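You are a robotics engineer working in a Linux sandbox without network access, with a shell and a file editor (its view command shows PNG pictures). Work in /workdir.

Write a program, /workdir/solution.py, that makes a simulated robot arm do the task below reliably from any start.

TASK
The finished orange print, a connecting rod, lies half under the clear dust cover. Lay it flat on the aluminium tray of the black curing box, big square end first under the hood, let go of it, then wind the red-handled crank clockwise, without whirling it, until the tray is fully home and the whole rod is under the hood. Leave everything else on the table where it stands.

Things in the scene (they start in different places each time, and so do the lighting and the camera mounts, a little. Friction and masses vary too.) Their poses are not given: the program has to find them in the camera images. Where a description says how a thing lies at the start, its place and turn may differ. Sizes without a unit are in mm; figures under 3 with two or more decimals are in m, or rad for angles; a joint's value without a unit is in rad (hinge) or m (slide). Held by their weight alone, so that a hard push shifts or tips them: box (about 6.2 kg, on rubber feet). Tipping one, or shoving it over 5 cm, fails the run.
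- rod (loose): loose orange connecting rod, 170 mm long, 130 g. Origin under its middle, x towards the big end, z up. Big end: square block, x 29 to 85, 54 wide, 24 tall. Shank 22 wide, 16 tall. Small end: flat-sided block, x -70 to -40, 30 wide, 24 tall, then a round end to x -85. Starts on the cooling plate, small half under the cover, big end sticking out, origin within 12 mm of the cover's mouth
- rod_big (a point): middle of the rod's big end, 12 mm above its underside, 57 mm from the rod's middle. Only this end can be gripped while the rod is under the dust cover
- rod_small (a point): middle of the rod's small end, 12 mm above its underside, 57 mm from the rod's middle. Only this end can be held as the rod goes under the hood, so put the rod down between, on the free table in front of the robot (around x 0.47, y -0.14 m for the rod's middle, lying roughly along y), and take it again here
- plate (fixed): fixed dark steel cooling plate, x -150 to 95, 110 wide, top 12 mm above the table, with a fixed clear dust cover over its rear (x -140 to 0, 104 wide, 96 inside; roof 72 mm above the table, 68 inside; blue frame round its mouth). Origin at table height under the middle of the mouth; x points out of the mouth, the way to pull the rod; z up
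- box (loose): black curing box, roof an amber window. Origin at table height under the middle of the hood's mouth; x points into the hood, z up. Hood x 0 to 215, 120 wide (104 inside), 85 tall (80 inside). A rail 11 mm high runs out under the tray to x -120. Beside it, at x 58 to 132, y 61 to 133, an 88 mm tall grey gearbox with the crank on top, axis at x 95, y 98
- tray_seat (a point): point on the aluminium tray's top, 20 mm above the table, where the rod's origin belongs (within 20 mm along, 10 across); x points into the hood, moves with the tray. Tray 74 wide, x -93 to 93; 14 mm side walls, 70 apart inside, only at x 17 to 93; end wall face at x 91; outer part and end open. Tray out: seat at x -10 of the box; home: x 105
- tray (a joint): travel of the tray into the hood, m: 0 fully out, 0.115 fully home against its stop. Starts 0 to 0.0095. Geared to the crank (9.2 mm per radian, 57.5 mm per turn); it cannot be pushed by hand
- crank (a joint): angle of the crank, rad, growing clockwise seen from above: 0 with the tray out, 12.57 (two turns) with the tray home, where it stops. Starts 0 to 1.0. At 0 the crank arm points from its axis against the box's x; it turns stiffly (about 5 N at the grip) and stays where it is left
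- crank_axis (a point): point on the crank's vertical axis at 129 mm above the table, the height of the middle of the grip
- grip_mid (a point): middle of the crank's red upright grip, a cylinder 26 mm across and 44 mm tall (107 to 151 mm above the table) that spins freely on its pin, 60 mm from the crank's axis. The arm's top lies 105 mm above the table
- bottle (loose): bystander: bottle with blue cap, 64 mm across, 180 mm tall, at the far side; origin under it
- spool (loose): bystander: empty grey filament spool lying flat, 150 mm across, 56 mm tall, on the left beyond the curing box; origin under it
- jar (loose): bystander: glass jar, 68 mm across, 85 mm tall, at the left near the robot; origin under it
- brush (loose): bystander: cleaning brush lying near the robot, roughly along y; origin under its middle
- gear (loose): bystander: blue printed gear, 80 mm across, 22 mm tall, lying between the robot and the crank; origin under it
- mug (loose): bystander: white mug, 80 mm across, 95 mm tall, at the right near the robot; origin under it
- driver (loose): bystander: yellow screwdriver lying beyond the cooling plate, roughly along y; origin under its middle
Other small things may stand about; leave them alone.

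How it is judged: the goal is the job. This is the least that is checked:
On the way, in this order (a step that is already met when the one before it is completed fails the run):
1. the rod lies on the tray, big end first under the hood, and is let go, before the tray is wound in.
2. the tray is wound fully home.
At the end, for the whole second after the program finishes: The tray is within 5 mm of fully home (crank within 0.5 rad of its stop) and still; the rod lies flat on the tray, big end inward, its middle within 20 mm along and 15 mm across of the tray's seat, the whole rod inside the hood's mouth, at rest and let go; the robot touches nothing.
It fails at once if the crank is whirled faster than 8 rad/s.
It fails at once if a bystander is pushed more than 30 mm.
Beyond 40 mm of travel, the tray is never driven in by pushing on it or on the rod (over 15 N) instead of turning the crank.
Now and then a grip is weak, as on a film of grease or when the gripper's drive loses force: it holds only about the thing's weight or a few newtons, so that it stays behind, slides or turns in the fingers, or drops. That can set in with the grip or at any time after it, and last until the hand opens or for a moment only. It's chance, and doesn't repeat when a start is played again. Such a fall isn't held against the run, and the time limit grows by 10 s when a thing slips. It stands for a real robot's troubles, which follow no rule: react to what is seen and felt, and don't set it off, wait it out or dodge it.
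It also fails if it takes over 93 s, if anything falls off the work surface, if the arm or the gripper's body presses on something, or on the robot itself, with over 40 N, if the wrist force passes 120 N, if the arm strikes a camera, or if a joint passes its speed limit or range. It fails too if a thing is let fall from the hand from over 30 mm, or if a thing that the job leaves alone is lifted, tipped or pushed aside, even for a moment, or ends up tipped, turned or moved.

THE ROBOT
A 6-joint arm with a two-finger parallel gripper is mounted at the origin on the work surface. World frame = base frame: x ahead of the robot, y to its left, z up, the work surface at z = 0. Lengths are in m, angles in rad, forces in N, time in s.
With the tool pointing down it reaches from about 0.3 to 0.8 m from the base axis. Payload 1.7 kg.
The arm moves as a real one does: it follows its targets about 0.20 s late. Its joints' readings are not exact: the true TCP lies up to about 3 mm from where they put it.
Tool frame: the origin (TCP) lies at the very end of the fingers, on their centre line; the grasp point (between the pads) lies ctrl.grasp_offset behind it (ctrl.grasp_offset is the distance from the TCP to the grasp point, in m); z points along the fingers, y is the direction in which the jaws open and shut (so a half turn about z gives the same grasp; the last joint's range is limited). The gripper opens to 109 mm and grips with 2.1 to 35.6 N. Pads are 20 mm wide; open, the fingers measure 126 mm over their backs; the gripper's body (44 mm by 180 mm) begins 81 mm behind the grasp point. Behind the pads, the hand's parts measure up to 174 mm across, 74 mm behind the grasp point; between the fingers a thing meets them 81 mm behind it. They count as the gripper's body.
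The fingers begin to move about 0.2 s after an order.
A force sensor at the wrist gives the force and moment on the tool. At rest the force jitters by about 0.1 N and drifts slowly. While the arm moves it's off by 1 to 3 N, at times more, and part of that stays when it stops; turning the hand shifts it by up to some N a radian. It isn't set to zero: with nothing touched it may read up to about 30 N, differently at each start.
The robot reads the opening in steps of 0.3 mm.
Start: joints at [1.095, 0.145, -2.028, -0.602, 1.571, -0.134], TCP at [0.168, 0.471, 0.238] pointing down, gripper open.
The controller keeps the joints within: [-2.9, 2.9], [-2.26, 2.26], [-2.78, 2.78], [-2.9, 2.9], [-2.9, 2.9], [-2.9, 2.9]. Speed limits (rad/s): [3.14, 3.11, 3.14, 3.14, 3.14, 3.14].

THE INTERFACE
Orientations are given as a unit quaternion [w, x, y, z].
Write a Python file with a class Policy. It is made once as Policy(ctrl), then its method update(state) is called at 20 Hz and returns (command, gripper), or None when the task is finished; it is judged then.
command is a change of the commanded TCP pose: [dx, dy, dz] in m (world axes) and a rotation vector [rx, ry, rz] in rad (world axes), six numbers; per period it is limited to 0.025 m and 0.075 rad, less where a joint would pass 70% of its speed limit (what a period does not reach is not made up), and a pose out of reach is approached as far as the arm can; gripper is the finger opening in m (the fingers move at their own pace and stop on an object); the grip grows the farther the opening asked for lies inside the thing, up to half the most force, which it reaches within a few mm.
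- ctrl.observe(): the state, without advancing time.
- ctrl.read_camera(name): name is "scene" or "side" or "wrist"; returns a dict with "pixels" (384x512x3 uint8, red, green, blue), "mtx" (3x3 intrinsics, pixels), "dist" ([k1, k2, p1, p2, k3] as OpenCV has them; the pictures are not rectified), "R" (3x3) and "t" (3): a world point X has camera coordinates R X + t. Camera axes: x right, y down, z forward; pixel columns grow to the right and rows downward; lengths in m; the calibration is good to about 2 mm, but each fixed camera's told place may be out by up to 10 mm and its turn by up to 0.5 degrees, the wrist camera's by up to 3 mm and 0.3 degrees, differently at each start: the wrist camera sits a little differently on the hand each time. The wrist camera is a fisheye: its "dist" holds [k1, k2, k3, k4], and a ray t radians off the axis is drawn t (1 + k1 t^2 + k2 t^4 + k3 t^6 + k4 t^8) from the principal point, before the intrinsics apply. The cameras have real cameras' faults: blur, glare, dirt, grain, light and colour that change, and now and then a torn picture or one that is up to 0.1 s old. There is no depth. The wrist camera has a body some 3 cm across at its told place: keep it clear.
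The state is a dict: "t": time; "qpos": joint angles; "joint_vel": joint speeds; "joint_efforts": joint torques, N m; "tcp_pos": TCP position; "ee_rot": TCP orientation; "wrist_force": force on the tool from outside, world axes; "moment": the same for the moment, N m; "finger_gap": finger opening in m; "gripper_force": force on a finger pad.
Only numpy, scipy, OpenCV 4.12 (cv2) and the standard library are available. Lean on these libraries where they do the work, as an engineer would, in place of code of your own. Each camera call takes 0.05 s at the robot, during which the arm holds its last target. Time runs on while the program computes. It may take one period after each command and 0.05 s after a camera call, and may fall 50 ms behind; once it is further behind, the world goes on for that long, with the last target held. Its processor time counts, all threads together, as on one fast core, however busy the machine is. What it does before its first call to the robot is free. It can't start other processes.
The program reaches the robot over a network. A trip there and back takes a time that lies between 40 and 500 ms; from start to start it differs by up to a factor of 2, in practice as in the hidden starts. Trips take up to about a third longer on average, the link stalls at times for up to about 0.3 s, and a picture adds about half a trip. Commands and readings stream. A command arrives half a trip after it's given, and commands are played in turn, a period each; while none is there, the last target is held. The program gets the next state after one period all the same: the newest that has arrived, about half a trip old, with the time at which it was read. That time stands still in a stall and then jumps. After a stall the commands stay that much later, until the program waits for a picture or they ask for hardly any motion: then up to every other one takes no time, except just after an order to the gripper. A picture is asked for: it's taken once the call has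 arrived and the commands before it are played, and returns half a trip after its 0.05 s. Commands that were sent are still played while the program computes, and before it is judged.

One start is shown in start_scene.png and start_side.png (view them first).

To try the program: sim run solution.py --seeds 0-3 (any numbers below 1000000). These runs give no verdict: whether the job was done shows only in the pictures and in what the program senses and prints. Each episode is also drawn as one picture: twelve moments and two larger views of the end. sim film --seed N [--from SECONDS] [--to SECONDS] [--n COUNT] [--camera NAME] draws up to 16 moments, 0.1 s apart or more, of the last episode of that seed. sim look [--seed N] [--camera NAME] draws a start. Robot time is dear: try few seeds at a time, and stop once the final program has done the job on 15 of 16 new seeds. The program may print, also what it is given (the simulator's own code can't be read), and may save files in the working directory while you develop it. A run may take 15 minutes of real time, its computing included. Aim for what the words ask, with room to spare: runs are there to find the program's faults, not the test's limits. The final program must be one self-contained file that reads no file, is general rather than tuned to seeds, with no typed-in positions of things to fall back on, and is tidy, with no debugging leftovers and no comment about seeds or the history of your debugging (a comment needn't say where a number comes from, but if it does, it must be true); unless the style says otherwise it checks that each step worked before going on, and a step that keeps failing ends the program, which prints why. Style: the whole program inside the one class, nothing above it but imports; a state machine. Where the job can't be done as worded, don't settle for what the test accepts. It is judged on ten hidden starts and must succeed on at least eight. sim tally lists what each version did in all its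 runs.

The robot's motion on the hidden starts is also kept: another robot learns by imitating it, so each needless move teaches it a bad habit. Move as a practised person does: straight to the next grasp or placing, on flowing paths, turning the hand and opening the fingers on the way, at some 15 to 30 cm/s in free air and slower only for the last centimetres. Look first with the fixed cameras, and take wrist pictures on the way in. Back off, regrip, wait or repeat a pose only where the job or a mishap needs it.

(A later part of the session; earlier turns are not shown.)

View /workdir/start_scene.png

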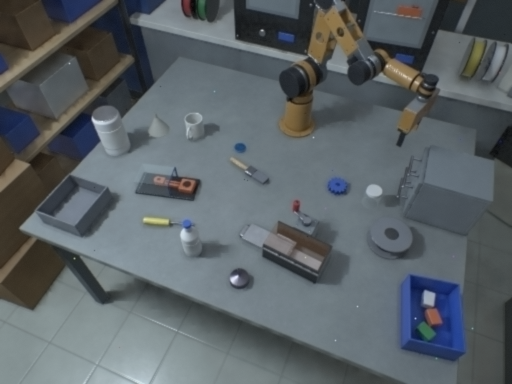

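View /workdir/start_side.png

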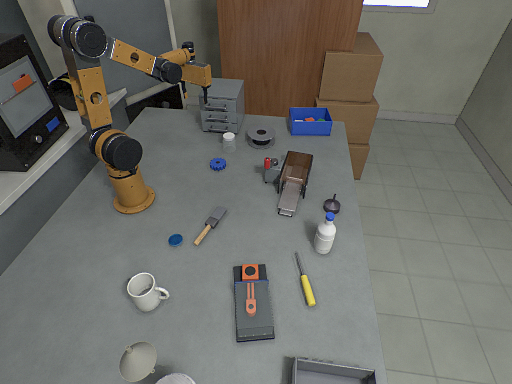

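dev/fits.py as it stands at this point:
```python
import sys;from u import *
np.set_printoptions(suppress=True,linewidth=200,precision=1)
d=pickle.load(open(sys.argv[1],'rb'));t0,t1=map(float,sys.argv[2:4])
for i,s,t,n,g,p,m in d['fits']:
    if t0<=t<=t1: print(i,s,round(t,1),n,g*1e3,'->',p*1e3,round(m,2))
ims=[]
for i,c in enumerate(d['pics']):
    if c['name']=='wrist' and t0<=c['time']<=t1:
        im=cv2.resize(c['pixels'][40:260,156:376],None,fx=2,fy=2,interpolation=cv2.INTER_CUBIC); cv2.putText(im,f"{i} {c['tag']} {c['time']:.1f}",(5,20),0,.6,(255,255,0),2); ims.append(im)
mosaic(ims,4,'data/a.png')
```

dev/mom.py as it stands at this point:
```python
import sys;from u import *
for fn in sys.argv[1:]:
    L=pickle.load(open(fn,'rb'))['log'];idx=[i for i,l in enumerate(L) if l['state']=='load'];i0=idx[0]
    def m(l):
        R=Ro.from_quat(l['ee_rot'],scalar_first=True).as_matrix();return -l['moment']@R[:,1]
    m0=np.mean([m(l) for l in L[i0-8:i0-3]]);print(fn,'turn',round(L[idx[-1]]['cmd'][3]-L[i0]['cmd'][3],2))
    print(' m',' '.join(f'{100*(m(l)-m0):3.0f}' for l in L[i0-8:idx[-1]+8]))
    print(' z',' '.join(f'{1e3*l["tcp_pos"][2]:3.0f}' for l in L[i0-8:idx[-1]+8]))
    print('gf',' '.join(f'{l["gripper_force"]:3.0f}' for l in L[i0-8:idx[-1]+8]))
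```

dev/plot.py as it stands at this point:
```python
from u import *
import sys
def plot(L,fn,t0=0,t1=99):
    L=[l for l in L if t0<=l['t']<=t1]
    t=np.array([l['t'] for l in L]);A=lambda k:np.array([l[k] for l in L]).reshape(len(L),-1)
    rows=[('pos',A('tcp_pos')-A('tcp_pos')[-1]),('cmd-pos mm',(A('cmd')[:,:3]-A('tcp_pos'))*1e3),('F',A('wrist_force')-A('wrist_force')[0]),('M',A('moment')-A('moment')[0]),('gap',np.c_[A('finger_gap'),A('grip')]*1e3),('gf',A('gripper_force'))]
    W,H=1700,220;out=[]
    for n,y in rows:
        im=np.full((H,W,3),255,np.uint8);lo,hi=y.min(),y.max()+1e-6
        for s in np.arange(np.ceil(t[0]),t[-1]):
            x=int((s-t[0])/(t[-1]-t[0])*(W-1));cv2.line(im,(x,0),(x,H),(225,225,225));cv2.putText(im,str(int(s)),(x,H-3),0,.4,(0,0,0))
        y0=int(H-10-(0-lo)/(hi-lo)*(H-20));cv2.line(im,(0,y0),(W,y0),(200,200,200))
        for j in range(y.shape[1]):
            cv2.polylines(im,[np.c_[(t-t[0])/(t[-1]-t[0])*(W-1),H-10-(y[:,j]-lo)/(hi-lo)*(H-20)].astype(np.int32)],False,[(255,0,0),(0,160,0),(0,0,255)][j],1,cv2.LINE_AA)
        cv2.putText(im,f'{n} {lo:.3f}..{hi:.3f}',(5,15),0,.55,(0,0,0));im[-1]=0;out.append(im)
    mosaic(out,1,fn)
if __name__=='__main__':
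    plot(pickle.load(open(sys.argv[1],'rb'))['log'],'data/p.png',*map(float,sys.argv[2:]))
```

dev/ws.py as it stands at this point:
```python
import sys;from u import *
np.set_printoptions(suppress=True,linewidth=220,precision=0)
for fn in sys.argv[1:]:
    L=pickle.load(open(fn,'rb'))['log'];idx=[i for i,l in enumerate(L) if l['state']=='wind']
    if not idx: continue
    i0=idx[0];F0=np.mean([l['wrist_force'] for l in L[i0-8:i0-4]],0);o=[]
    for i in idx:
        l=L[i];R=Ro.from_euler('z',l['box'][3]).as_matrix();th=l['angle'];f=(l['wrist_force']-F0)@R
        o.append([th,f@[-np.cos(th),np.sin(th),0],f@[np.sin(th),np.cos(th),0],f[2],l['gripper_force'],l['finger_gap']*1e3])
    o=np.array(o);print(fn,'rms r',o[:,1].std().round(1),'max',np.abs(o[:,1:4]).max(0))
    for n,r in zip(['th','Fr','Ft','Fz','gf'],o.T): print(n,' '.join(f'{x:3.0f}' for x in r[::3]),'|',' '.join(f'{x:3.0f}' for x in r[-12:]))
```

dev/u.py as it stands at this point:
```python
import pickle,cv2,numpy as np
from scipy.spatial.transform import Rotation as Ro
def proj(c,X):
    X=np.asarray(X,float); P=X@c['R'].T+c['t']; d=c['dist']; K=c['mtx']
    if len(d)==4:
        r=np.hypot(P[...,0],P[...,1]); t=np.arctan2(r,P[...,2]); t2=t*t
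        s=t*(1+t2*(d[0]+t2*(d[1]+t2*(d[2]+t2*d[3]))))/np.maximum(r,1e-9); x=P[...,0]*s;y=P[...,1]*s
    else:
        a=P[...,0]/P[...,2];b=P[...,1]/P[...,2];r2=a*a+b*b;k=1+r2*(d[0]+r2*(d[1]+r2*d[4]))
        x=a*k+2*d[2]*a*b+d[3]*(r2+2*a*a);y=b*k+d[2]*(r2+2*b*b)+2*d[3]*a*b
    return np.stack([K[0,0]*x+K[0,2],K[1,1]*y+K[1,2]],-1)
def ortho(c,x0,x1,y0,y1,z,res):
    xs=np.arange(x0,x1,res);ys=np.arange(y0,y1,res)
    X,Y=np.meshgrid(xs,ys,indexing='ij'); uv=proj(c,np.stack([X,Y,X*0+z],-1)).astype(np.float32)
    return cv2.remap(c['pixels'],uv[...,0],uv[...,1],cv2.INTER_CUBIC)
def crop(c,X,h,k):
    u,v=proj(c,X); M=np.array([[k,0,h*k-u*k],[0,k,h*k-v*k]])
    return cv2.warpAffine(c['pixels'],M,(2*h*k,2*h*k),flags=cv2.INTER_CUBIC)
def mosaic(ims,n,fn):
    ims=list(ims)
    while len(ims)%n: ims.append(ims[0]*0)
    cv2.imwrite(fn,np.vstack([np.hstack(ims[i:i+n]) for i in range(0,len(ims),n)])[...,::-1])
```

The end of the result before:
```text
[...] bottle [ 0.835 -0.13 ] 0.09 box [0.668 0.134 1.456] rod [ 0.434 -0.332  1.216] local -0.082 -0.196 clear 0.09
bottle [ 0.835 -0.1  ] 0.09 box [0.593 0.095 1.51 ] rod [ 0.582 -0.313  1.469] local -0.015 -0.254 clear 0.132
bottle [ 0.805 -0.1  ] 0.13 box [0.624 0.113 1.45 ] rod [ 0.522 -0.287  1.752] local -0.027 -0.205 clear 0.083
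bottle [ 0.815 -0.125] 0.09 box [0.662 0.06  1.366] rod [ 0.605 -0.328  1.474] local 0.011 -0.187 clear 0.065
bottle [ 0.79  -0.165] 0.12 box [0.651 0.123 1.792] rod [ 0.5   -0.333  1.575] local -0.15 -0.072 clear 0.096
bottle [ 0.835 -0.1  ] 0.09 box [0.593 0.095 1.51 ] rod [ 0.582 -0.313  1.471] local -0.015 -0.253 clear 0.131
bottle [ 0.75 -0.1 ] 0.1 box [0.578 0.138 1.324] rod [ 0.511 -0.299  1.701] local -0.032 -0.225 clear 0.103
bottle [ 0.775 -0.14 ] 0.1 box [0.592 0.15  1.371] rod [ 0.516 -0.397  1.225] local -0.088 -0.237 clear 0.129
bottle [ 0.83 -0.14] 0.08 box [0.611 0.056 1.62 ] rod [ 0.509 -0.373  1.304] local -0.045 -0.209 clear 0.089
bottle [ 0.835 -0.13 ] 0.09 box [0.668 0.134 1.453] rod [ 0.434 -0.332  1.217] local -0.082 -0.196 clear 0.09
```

```bash
cd /workdir; python3 dev/fits.py data/r_1314.pkl 3 35; python3 dev/mom.py data/r_1314.pkl >/dev/null; python3 dev/plot.py data/r_1314.pkl 9 25;  python3 dev/ws.py data/r_1593.pkl data/r_1148.pkl data/r_1712.pkl| grep -vE "^gf|^Ft"
```

View /workdir/data/a.png

View /workdir/data/p.png

```text
2 pick 4.3 rod_model [ 581.6 -313.    12.  1471.1    0. ] -> [ 577.9 -320.2   12.  1468.6    0. ] 0.97
2 pick 4.3 rod_model [ 577.9 -320.2   12.  1468.6    0. ] -> [ 577.9 -320.2   12.  1468.4    0. ] 0.96
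2 pick 4.3 plate_model [ 577.9 -320.2    0.  1468.4    0. ] -> [ 572.8 -318.4    0.  1431.3    0. ] 1.0
3 draw_out 8.2 box [ 589.2   87.8    0.  1510.1   -0. ] -> [ 587.4   90.     0.4 1526.4   -0. ] 0.75
4 pick 9.4 rod_model [ 514.  -128.     0.  1489.3    0. ] -> [ 513.1 -126.1    0.  1480.8    0. ] 0.87
4 pick 9.4 rod_model [ 513.1 -126.1    0.  1480.8    0. ] -> [ 513.1 -126.1    0.  1480.8    0. ] 0.87
5 to_mouth 12.2 rod_model [ 543.7  -83.2   32.4 1498.4   13.8] -> [ 543.5  -86.9   26.6 1522.1  144.1] 0.92
6 pick 14.6 rod_model [ 566.7  -48.3   13.7 1516.2 -160. ] -> [ 544.7  -48.2   13.7 1437.2 -160. ] 0.39
6 pick 14.6 rod_model [ 544.7  -48.2   13.7 1437.2 -160. ] -> [ 543.5  -47.9   13.7 1457.7 -160. ] 0.4
6 pick 14.6 rod_model [ 540.   -95.     5.8 1361.4  -70. ] -> [ 540.   -92.7    5.8 1487.7  -70. ] 0.91
6 pick 14.6 rod_model [ 540.   -92.7    0.  1487.7    0. ] -> [ 539.2  -94.1    1.8 1498.7    0. ] 0.94
7 load 17.6 rod_model [ 579.6  -24.    31.  1526.9   -2. ] -> [ 580.6  -24.4   32.5 1529.1   19.6] 0.93
7 load 17.6 box [ 587.4   90.     0.  1526.4   -0. ] -> [ 601.6  109.9    0.  1505.5   -0. ] 0.45
8 load 17.9 rod_model [ 583.3  -20.3   30.9 1526.3   -2.1] -> [ 583.3  -20.3   32.5 1528.4   20.5] 0.93
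8 load 17.9 box [ 587.4   90.     0.  1526.4   -0. ] -> [ 600.4  109.     0.  1489.6   -0. ] 0.41
9 load 18.1 rod_model [ 583.7  -20.    31.  1525.6   -2. ] -> [ 583.7  -20.1   32.4 1528.3   18.7] 0.93
9 load 18.1 box [ 587.4   90.     0.  1526.4   -0. ] -> [ 600.5  108.7   -0.  1488.6   -0. ] 0.42
10 pick 19.9 rod_model [ 583.7  -20.1   20.  1528.3    0. ] -> [ 583.6  -21.7   20.  1539.3   -0. ] 0.8
10 pick 19.9 rod_model [ 583.6  -21.7   20.  1539.3    0. ] -> [ 583.6  -21.7   20.  1539.5   -0. ] 0.8
11 load 21.9 rod_model [ 584.9  -21.5   31.4 1529.4   -0.7] -> [ 585.4  -20.5   21.9 1538.7  -88.1] 0.88
11 load 21.9 box [ 587.4   90.     0.  1526.4   -0. ] -> [ 600.1  109.3    0.  1492.4   -0. ] 0.48
12 pick 24.7 rod_model [ 599.3   78.1   20.  1500.4    0. ] -> [ 600.7   80.1   20.  1491.3    0. ] 0.93
12 pick 24.7 rod_model [ 600.7   80.1   20.  1491.3    0. ] -> [ 600.7   80.1   20.  1491.3    0. ] 0.93
13 load 26.6 rod_model [ 600.7   80.5   31.4 1491.1   -2. ] -> [ 601.7   79.6   28.1 1492.7   80. ] 0.92
14 load 26.8 rod_model [ 598.7   80.7   31.  1491.1   -2. ] -> [ 599.7   79.8   27.9 1492.6   76.4] 0.92
15 load 27.0 rod_model [ 598.3   80.7   30.9 1491.1   -2. ] -> [ 599.3   79.8   27.9 1491.8   72.5] 0.93
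16 pick 28.8 rod_model [ 601.4   80.5   20.  1491.1    0. ] -> [ 598.    81.1   20.  1492.7    0. ] 0.93
16 pick 28.8 rod_model [ 598.    81.1   20.  1492.7    0. ] -> [ 598.    81.1   20.  1492.8    0. ] 0.93
17 load 30.7 rod_model [ 598.2   81.5   30.4 1492.7   -1.9] -> [ 598.7   81.1   31.3 1504.5   17.7] 0.92
17 load 30.7 box [ 600.1  109.3    0.  1492.4   -0. ] -> [ 592.6  124.7    0.1 1474.3   -0. ] 0.41
18 load 30.8 rod_model [ 598.5   81.1   30.6 1492.3   -1.9] -> [ 598.5   81.1   31.4 1504.2   18. ] 0.93
18 load 30.8 box [ 600.1  109.3    0.  1492.4   -0. ] -> [ 592.6  122.5    0.1 1461.    -0. ] 0.4
19 load 31.2 rod_model [ 598.5   81.1   30.8 1492.3   -1.9] -> [ 598.6   81.    31.8 1504.    16.1] 0.93
19 load 31.2 box [ 600.1  109.3    0.  1492.4   -0. ] -> [ 593.7  104.5    0.  1539.9   -0. ] 0.42
20 pick 32.9 rod_model [ 598.6   81.    20.  1504.     0. ] -> [ 597.5   81.2   20.  1504.2    0. ] 0.93
20 pick 32.9 rod_model [ 597.5   81.2   20.  1504.2    0. ] -> [ 597.5   81.2   20.  1504.1    0. ] 0.93
data/r_1593.pkl rms r 5.4 max [17.  7. 19.]
th   0   0   0   0   1   1   1   1   2   2   2   3   3   3   4   4   4   5   5   6   6   6   7   7   7   8   8   8   9   9   9  10  10  10  11  11  11  12  12  12  12  13  13  13 |  12  12  12  13  13  13  13  13  13  13  13  13
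Fr   1   1   1  -5  -5  -3   3   4  -8   4   4   6  -3  -1   2   9  17   1   6   6   6   7  -4  -0   2   6 -16  -3   2   3  -3  -7  -4   2   8  -3   2   4   6   5   4   3   3   0 |   4   4   4   3   4   3   3   3   3   3   3   0
Fz   5   6   6   2   1   2   7   9  -9   2   3   2   3   3   0  -5 -11   9   4   2   2   1   0   2   4   6 -19  -5  -0   1   1   4   3  -1  -8  10   4   2   0  -1  -0   0   1   0 |   0  -0  -0  -0  -0   0   1   1   1   1   1   0
data/r_1148.pkl rms r 7.0 max [23.  6. 23.]
th   0   0   0   0   1   1   1   1   2   2   2   3   3   3   4   4   4   5   5   6   6   6   7   7   7   8   8   8   9   9   9  10  10  10  11  11  11  12  12  12  12  13  13  13 |  12  12  12  13  13  13  13  13  13  13  13  13
Fr   0   1   1  -3  -3   3  23   6  15  12  11   7  -1   1   3   8  -4  -0   1   0   1  -9 -10  -8   0  -8   3   7   8   8  -3  -2   1   9   1  -2   2   1   0   0  -9 -11 -11   2 |  -2  -7  -9 -11 -11 -11 -11 -11 -11 -11 -11   2
Fz   3   6   6   8   7  10  23   5  11   8   6   3   4   4   2  -3  17  10   8   6   6   2  -1  -2   5  -5   2   3   4   2   5   3   1  -5  -1   8   5   3   1   0  -1  -3  -2  -0 |  -0  -0  -1  -2  -2  -3  -2  -1  -2  -1  -2  -0
data/r_1712.pkl rms r 6.9 max [22.  7. 23.]
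th   0   0   0   0   1   1   1   1   2   2   2   3   3   3   4   4   4   5   5   6   6   6   7   7   7   8   8   8   9   9   9  10  10  10  11  11  11  12  12  12  12  13  13  13 |  12  12  12  13  13  13  13  13  13  13  13  13
Fr   2   4   5   5   8  13  22  -3   4   4   1  -3  -9  -7  -5   6   1   7   6   6   7  -2  -2   0   0 -16  -6   0  -1   1 -11  -9  -6   2   8   7   9   9   7   8  -1  -5  -5  -1 |   5   1  -1  -3  -5  -5  -5  -5  -5  -5  -5  -1
Fz   3   6   6   9  11  14  22  -3   3   4   3   3   6   7   5  -0  11   4   3   5   4   3   2   4   0 -23  -9  -3  -2  -1   0   2   2  -4  -8   1  -1  -2  -1  -2  -2  -4  -3   1 |  -1  -2  -2  -3  -3  -4  -3  -3  -3  -3  -3   1
```

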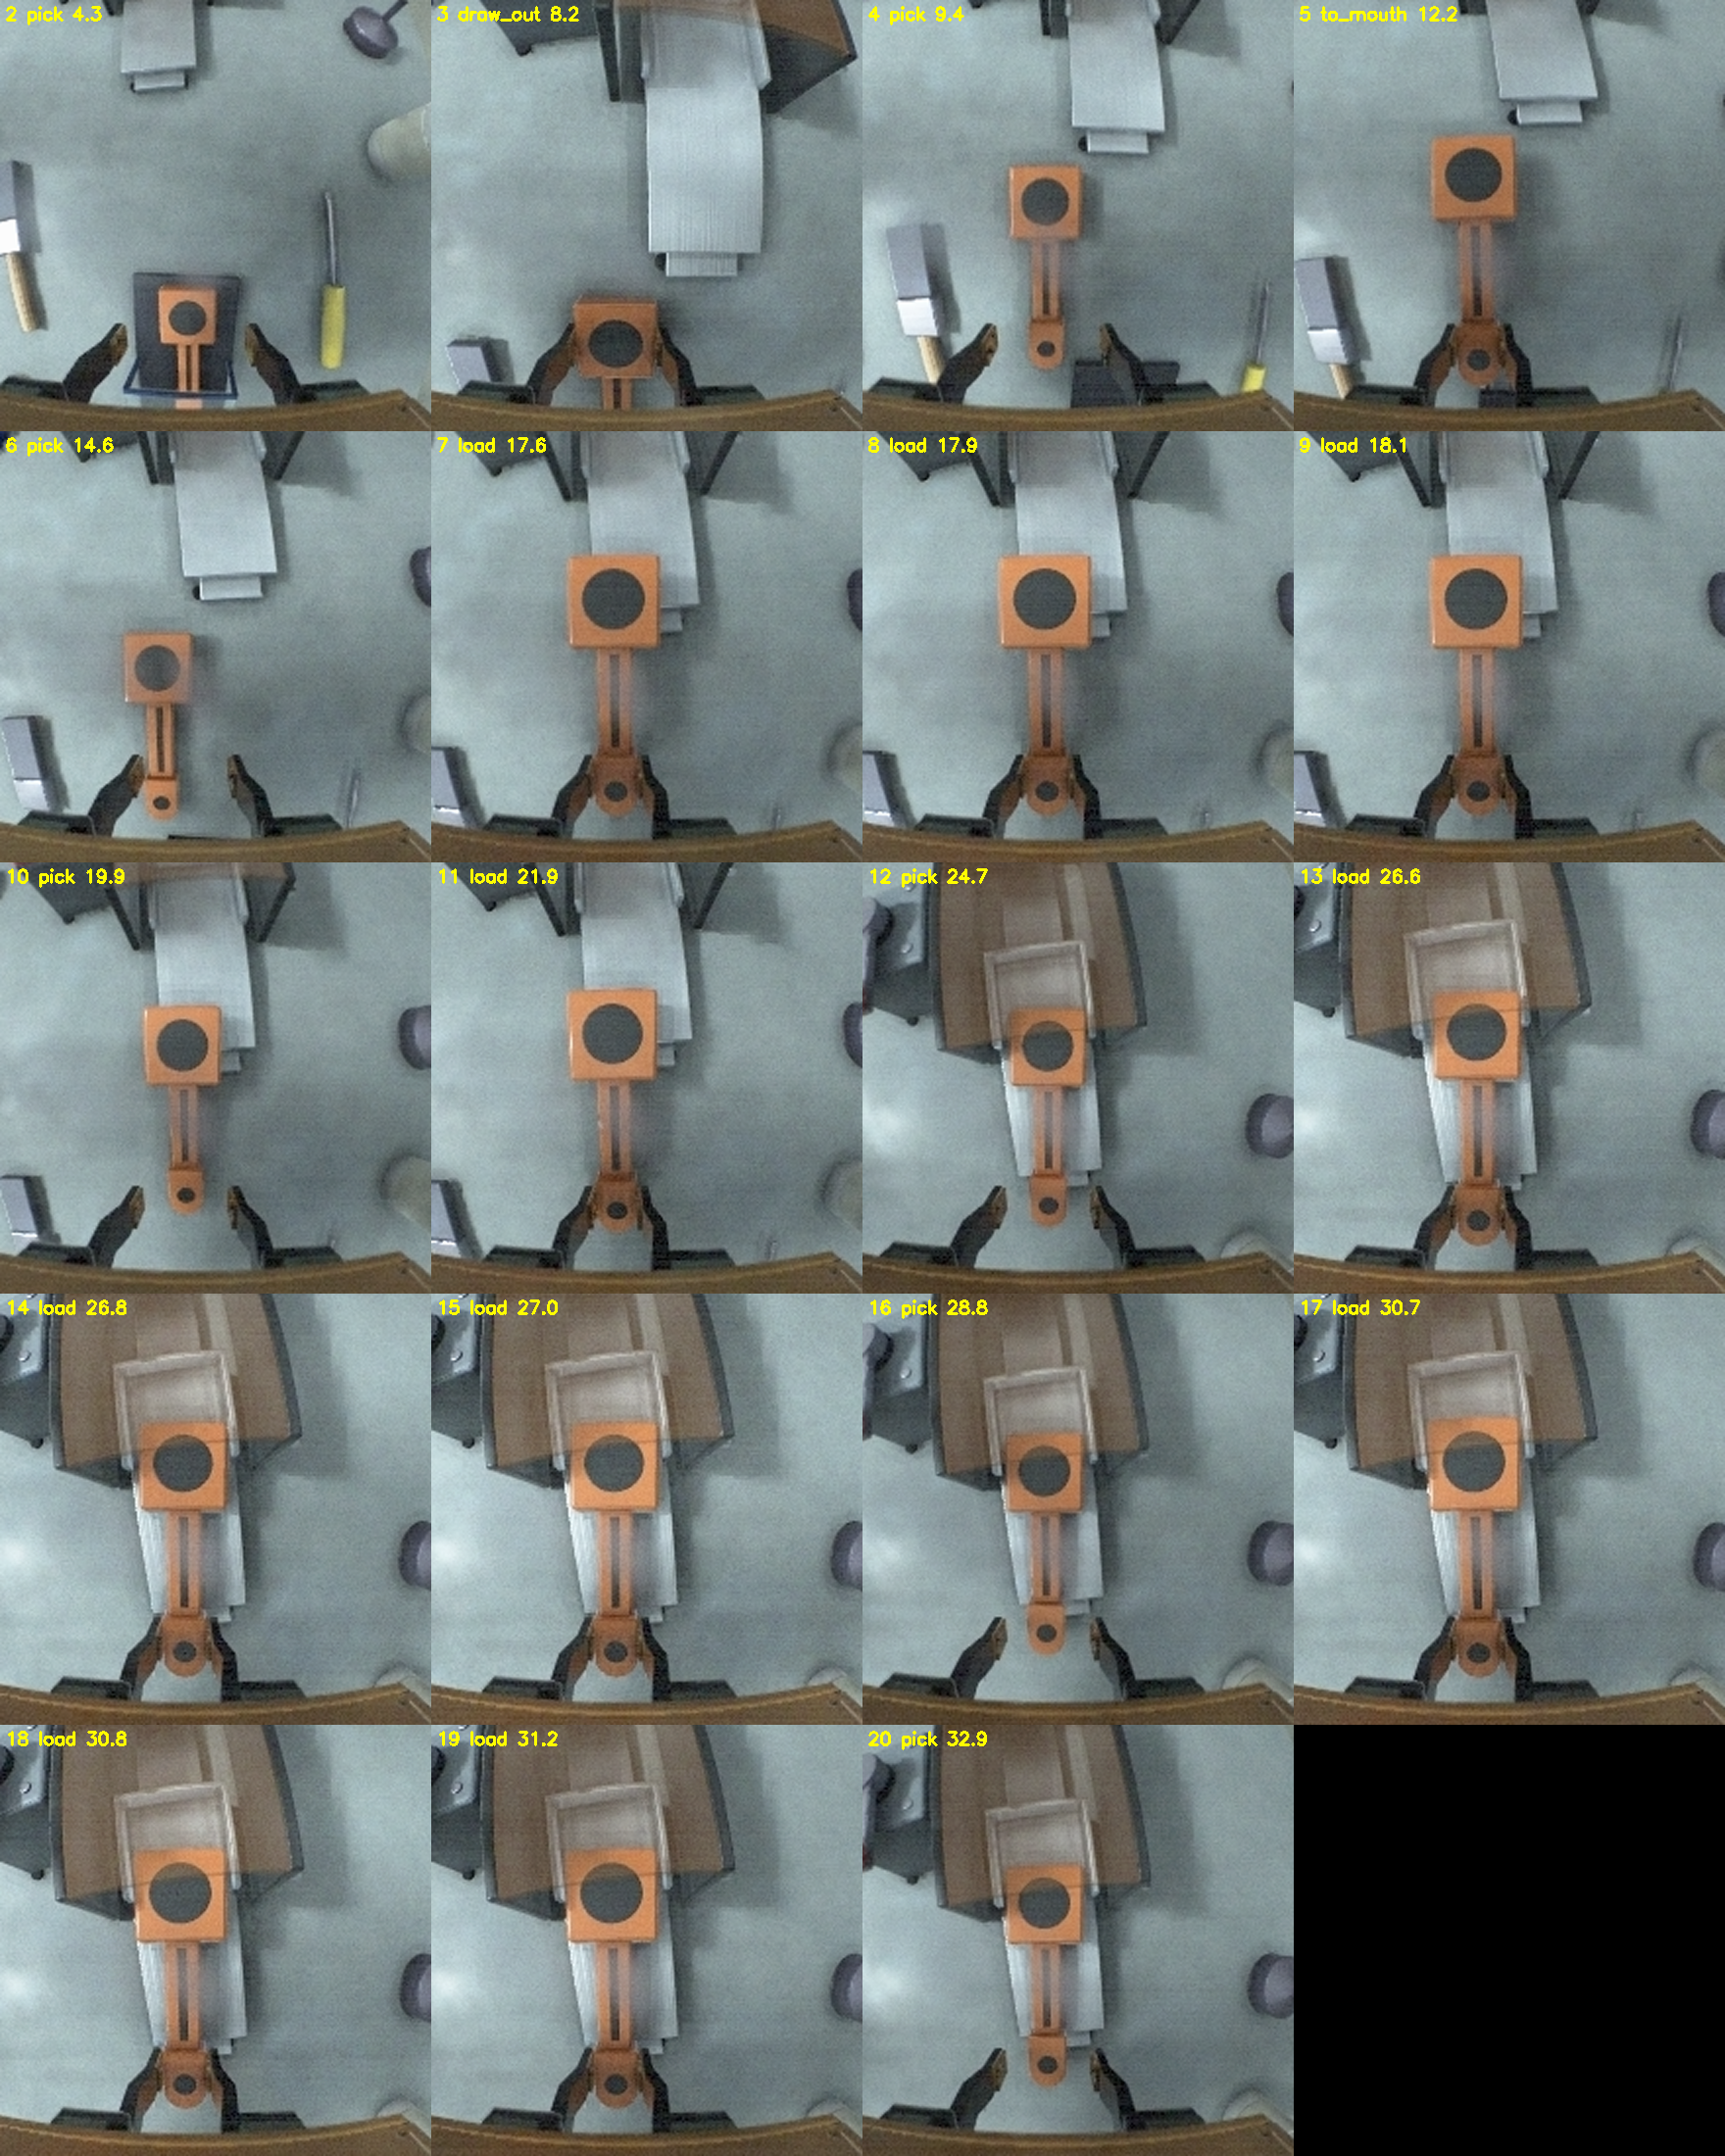

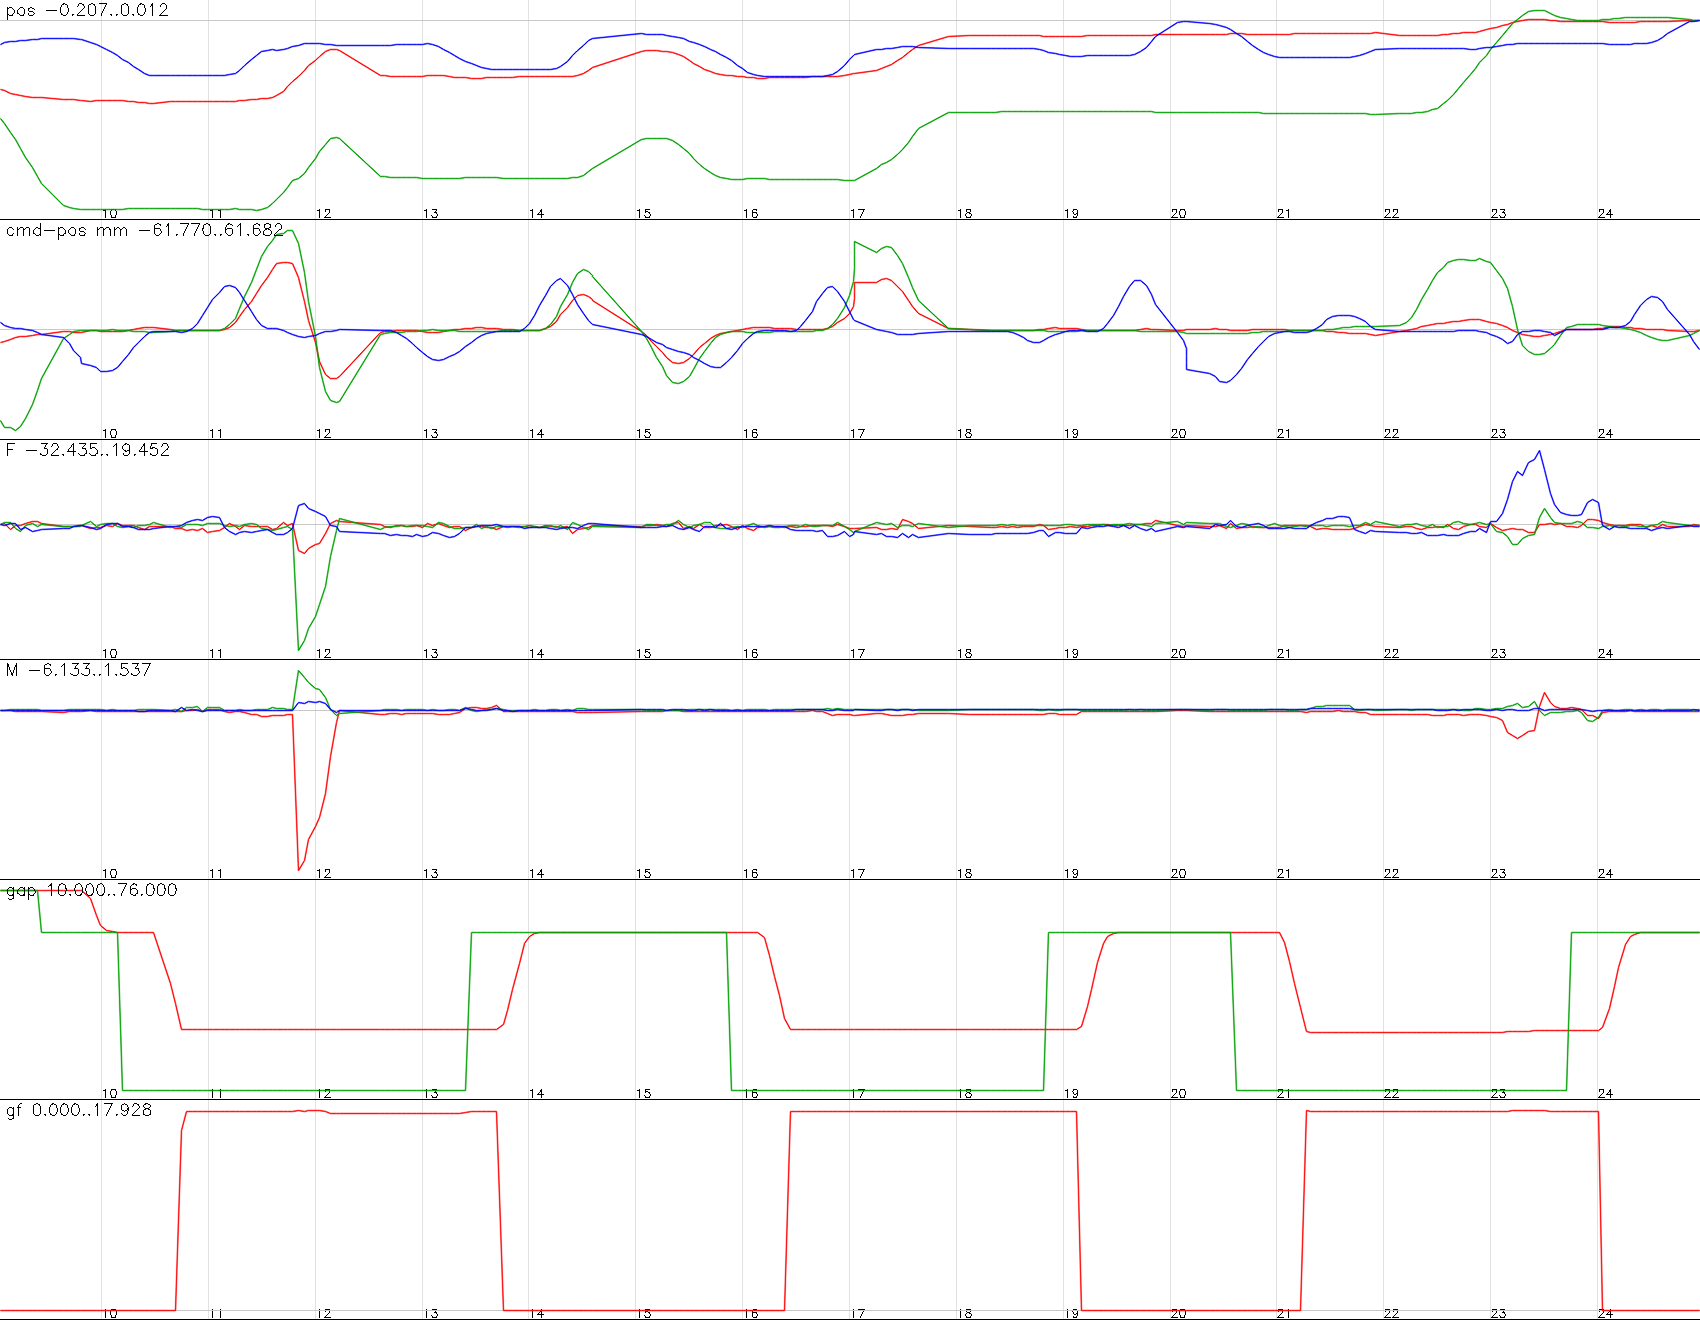

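```bash
cd /workdir; cat > dev/mom3.py <<'E'
import sys;from u import *
L=pickle.load(open(sys.argv[1],'rb'))['log'];t0,t1=map(float,sys.argv[2:4])
Rm=lambda l:Ro.from_quat(l['ee_rot'],scalar_first=True).as_matrix()*[1,-1,-1]
S=[l for a,l in zip(L,L[1:]) if l['t']>a['t']+.025 and t0<l['t']<t1]
for a,b,c in zip(S,S[1:],S[2:]):
    acc=2*((c['tcp_pos']-b['tcp_pos'])/(c['t']-b['t'])-(b['tcp_pos']-a['tcp_pos'])/(b['t']-a['t']))/(c['t']-a['t'])@Rm(b)
    print(f"{b['t']:.2f} {b['state']} pos {(b['tcp_pos']*1e3).round(0)} cmd {(b['cmd'][:3]*1e3).round(0)} m {b['moment']@Rm(b)[:,1]-acc@[.095,0,.014]-S[0]['moment']@Rm(S[0])[:,1]:.3f} F {(b['wrist_force']-S[0]['wrist_force']).round(1)} gf {b['gripper_force']:.1f} gap {b['finger_gap']*1e3:.1f}")
E
python3 dev/mom3.py data/r_1314.pkl 10.3 12.4; sim film --seed 6 --from 10.9 --to 12.4 --n 12 --camera side
```

```text
10.40 pick pos [ 507. -180.    9.] cmd [ 508. -181.    5.] m 0.009 F [-0.6 -0.  -0. ] gf 0.0 gap 62.1
10.45 pick pos [ 507. -179.    7.] cmd [ 508. -181.    5.] m -0.009 F [0.2 0.4 0. ] gf 0.0 gap 62.1
10.48 pick pos [ 506. -179.    6.] cmd [ 508. -181.    5.] m -0.012 F [0.2 0.8 0.2] gf 0.0 gap 62.1
10.65 pick pos [ 508. -180.    6.] cmd [ 508. -181.    5.] m -0.000 F [ 0.2 -0.4  0.7] gf 0.0 gap 45.1
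10.69 pick pos [ 508. -180.    6.] cmd [ 508. -181.    5.] m -0.000 F [-0.2 -0.1  0.8] gf 0.0 gap 38.5
10.75 pick pos [ 508. -180.    6.] cmd [ 508. -181.    5.] m -0.017 F [-0.2 -0.5  0.8] gf 16.1 gap 29.9
10.80 to_mouth pos [ 508. -180.    6.] cmd [ 508. -181.    5.] m -0.041 F [-0.9  0.4  1.6] gf 17.8 gap 29.9
10.85 to_mouth pos [ 508. -180.    6.] cmd [ 508. -181.    7.] m -0.046 F [-0.6  0.4  2.1] gf 17.8 gap 29.9
10.90 to_mouth pos [ 509. -180.    6.] cmd [ 508. -181.   10.] m -0.063 F [-0.6  0.2  2.6] gf 17.8 gap 29.9
10.94 to_mouth pos [ 509. -180.    6.] cmd [ 508. -181.   15.] m -0.023 F [-0.3  0.2  2.2] gf 17.8 gap 29.9
10.99 to_mouth pos [ 509. -180.    6.] cmd [ 508. -181.   20.] m -0.070 F [-1.2  0.7  3.1] gf 17.8 gap 29.9
11.04 to_mouth pos [ 509. -180.    6.] cmd [ 508. -181.   25.] m -0.075 F [-0.9  0.5  3.4] gf 17.8 gap 29.9
11.10 to_mouth pos [ 509. -180.    6.] cmd [ 508. -181.   30.] m -0.069 F [-0.8  0.6  3. ] gf 17.8 gap 29.9
11.15 to_mouth pos [ 509. -180.    6.] cmd [ 509. -180.   33.] m -0.024 F [-0.   0.1  0.6] gf 17.8 gap 29.9
11.20 to_mouth pos [ 509. -181.    7.] cmd [ 511. -177.   35.] m 0.013 F [ 0.9 -0.2 -0.6] gf 17.8 gap 29.9
11.25 to_mouth pos [ 509. -180.    9.] cmd [ 513. -173.   35.] m -0.000 F [ 0.2  0.  -1.4] gf 17.8 gap 29.9
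11.29 to_mouth pos [ 509. -181.   12.] cmd [ 517. -167.   35.] m 0.005 F [-0.5 -0.3 -0.7] gf 17.8 gap 29.9
11.34 to_mouth pos [ 510. -181.   17.] cmd [ 522. -160.   35.] m 0.020 F [ 0.5  0.3 -0.5] gf 17.8 gap 29.9
11.40 to_mouth pos [ 510. -181.   23.] cmd [ 528. -152.   35.] m 0.114 F [ 0.2  0.5 -0.9] gf 17.8 gap 29.9
11.45 to_mouth pos [ 510. -182.   28.] cmd [ 533. -144.   35.] m 0.087 F [ 0.2  0.3 -0.7] gf 17.8 gap 29.9
11.50 to_mouth pos [ 511. -181.   32.] cmd [ 539. -136.   35.] m 0.105 F [ 0.4 -0.7 -0.3] gf 17.8 gap 29.9
11.55 to_mouth pos [ 512. -179.   34.] cmd [ 544. -128.   35.] m 0.101 F [ 0.4 -0.9 -0. ] gf 17.8 gap 29.9
11.60 to_mouth pos [ 512. -175.   34.] cmd [ 550. -119.   35.] m 0.110 F [-0.4 -1.1 -0.8] gf 17.8 gap 29.9
11.64 to_mouth pos [ 514. -170.   34.] cmd [ 555. -111.   35.] m 0.120 F [-0.1 -0.9 -1.3] gf 17.8 gap 29.9
11.70 to_mouth pos [ 519. -163.   35.] cmd [ 561. -103.   35.] m 0.116 F [ 1.3 -0.4 -1.4] gf 17.8 gap 29.9
11.74 to_mouth pos [ 524. -157.   36.] cmd [566. -95.  35.] m 0.105 F [ 0.6 -0.1 -0.9] gf 17.8 gap 29.9
11.79 to_mouth pos [ 530. -149.   38.] cmd [571. -88.  35.] m 0.317 F [ 1.  -0.9  0.1] gf 17.8 gap 29.9
11.84 to_mouth pos [ 535. -147.   39.] cmd [567. -94.  35.] m 6.047 F [ -6.  -32.2   6.1] gf 17.8 gap 29.9
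11.90 to_mouth pos [ 543. -141.   41.] cmd [ 560. -106.   36.] m 5.705 F [ -6.6 -29.9   6.8] gf 17.8 gap 30.1
11.94 to_mouth pos [ 547. -135.   41.] cmd [ 553. -118.   37.] m 4.900 F [ -5.4 -26.7   5.3] gf 17.9 gap 30.1
12.00 to_mouth pos [ 554. -125.   41.] cmd [ 546. -129.   38.] m 4.419 F [ -4.5 -23.6   4.7] gf 17.9 gap 30.1
12.04 to_mouth pos [ 558. -118.   41.] cmd [ 539. -141.   39.] m 4.105 F [ -4.1 -20.5   4.1] gf 17.9 gap 30.1
12.09 to_mouth pos [ 563. -110.   40.] cmd [ 535. -147.   39.] m 3.231 F [ -1.4 -15.7   3.2] gf 17.8 gap 30.1
12.14 to_mouth pos [ 565. -104.   40.] cmd [ 535. -147.   39.] m 1.870 F [ 1.  -8.   1.1] gf 17.6 gap 30.1
picture: /workdir/pics/part_0_6.png
```

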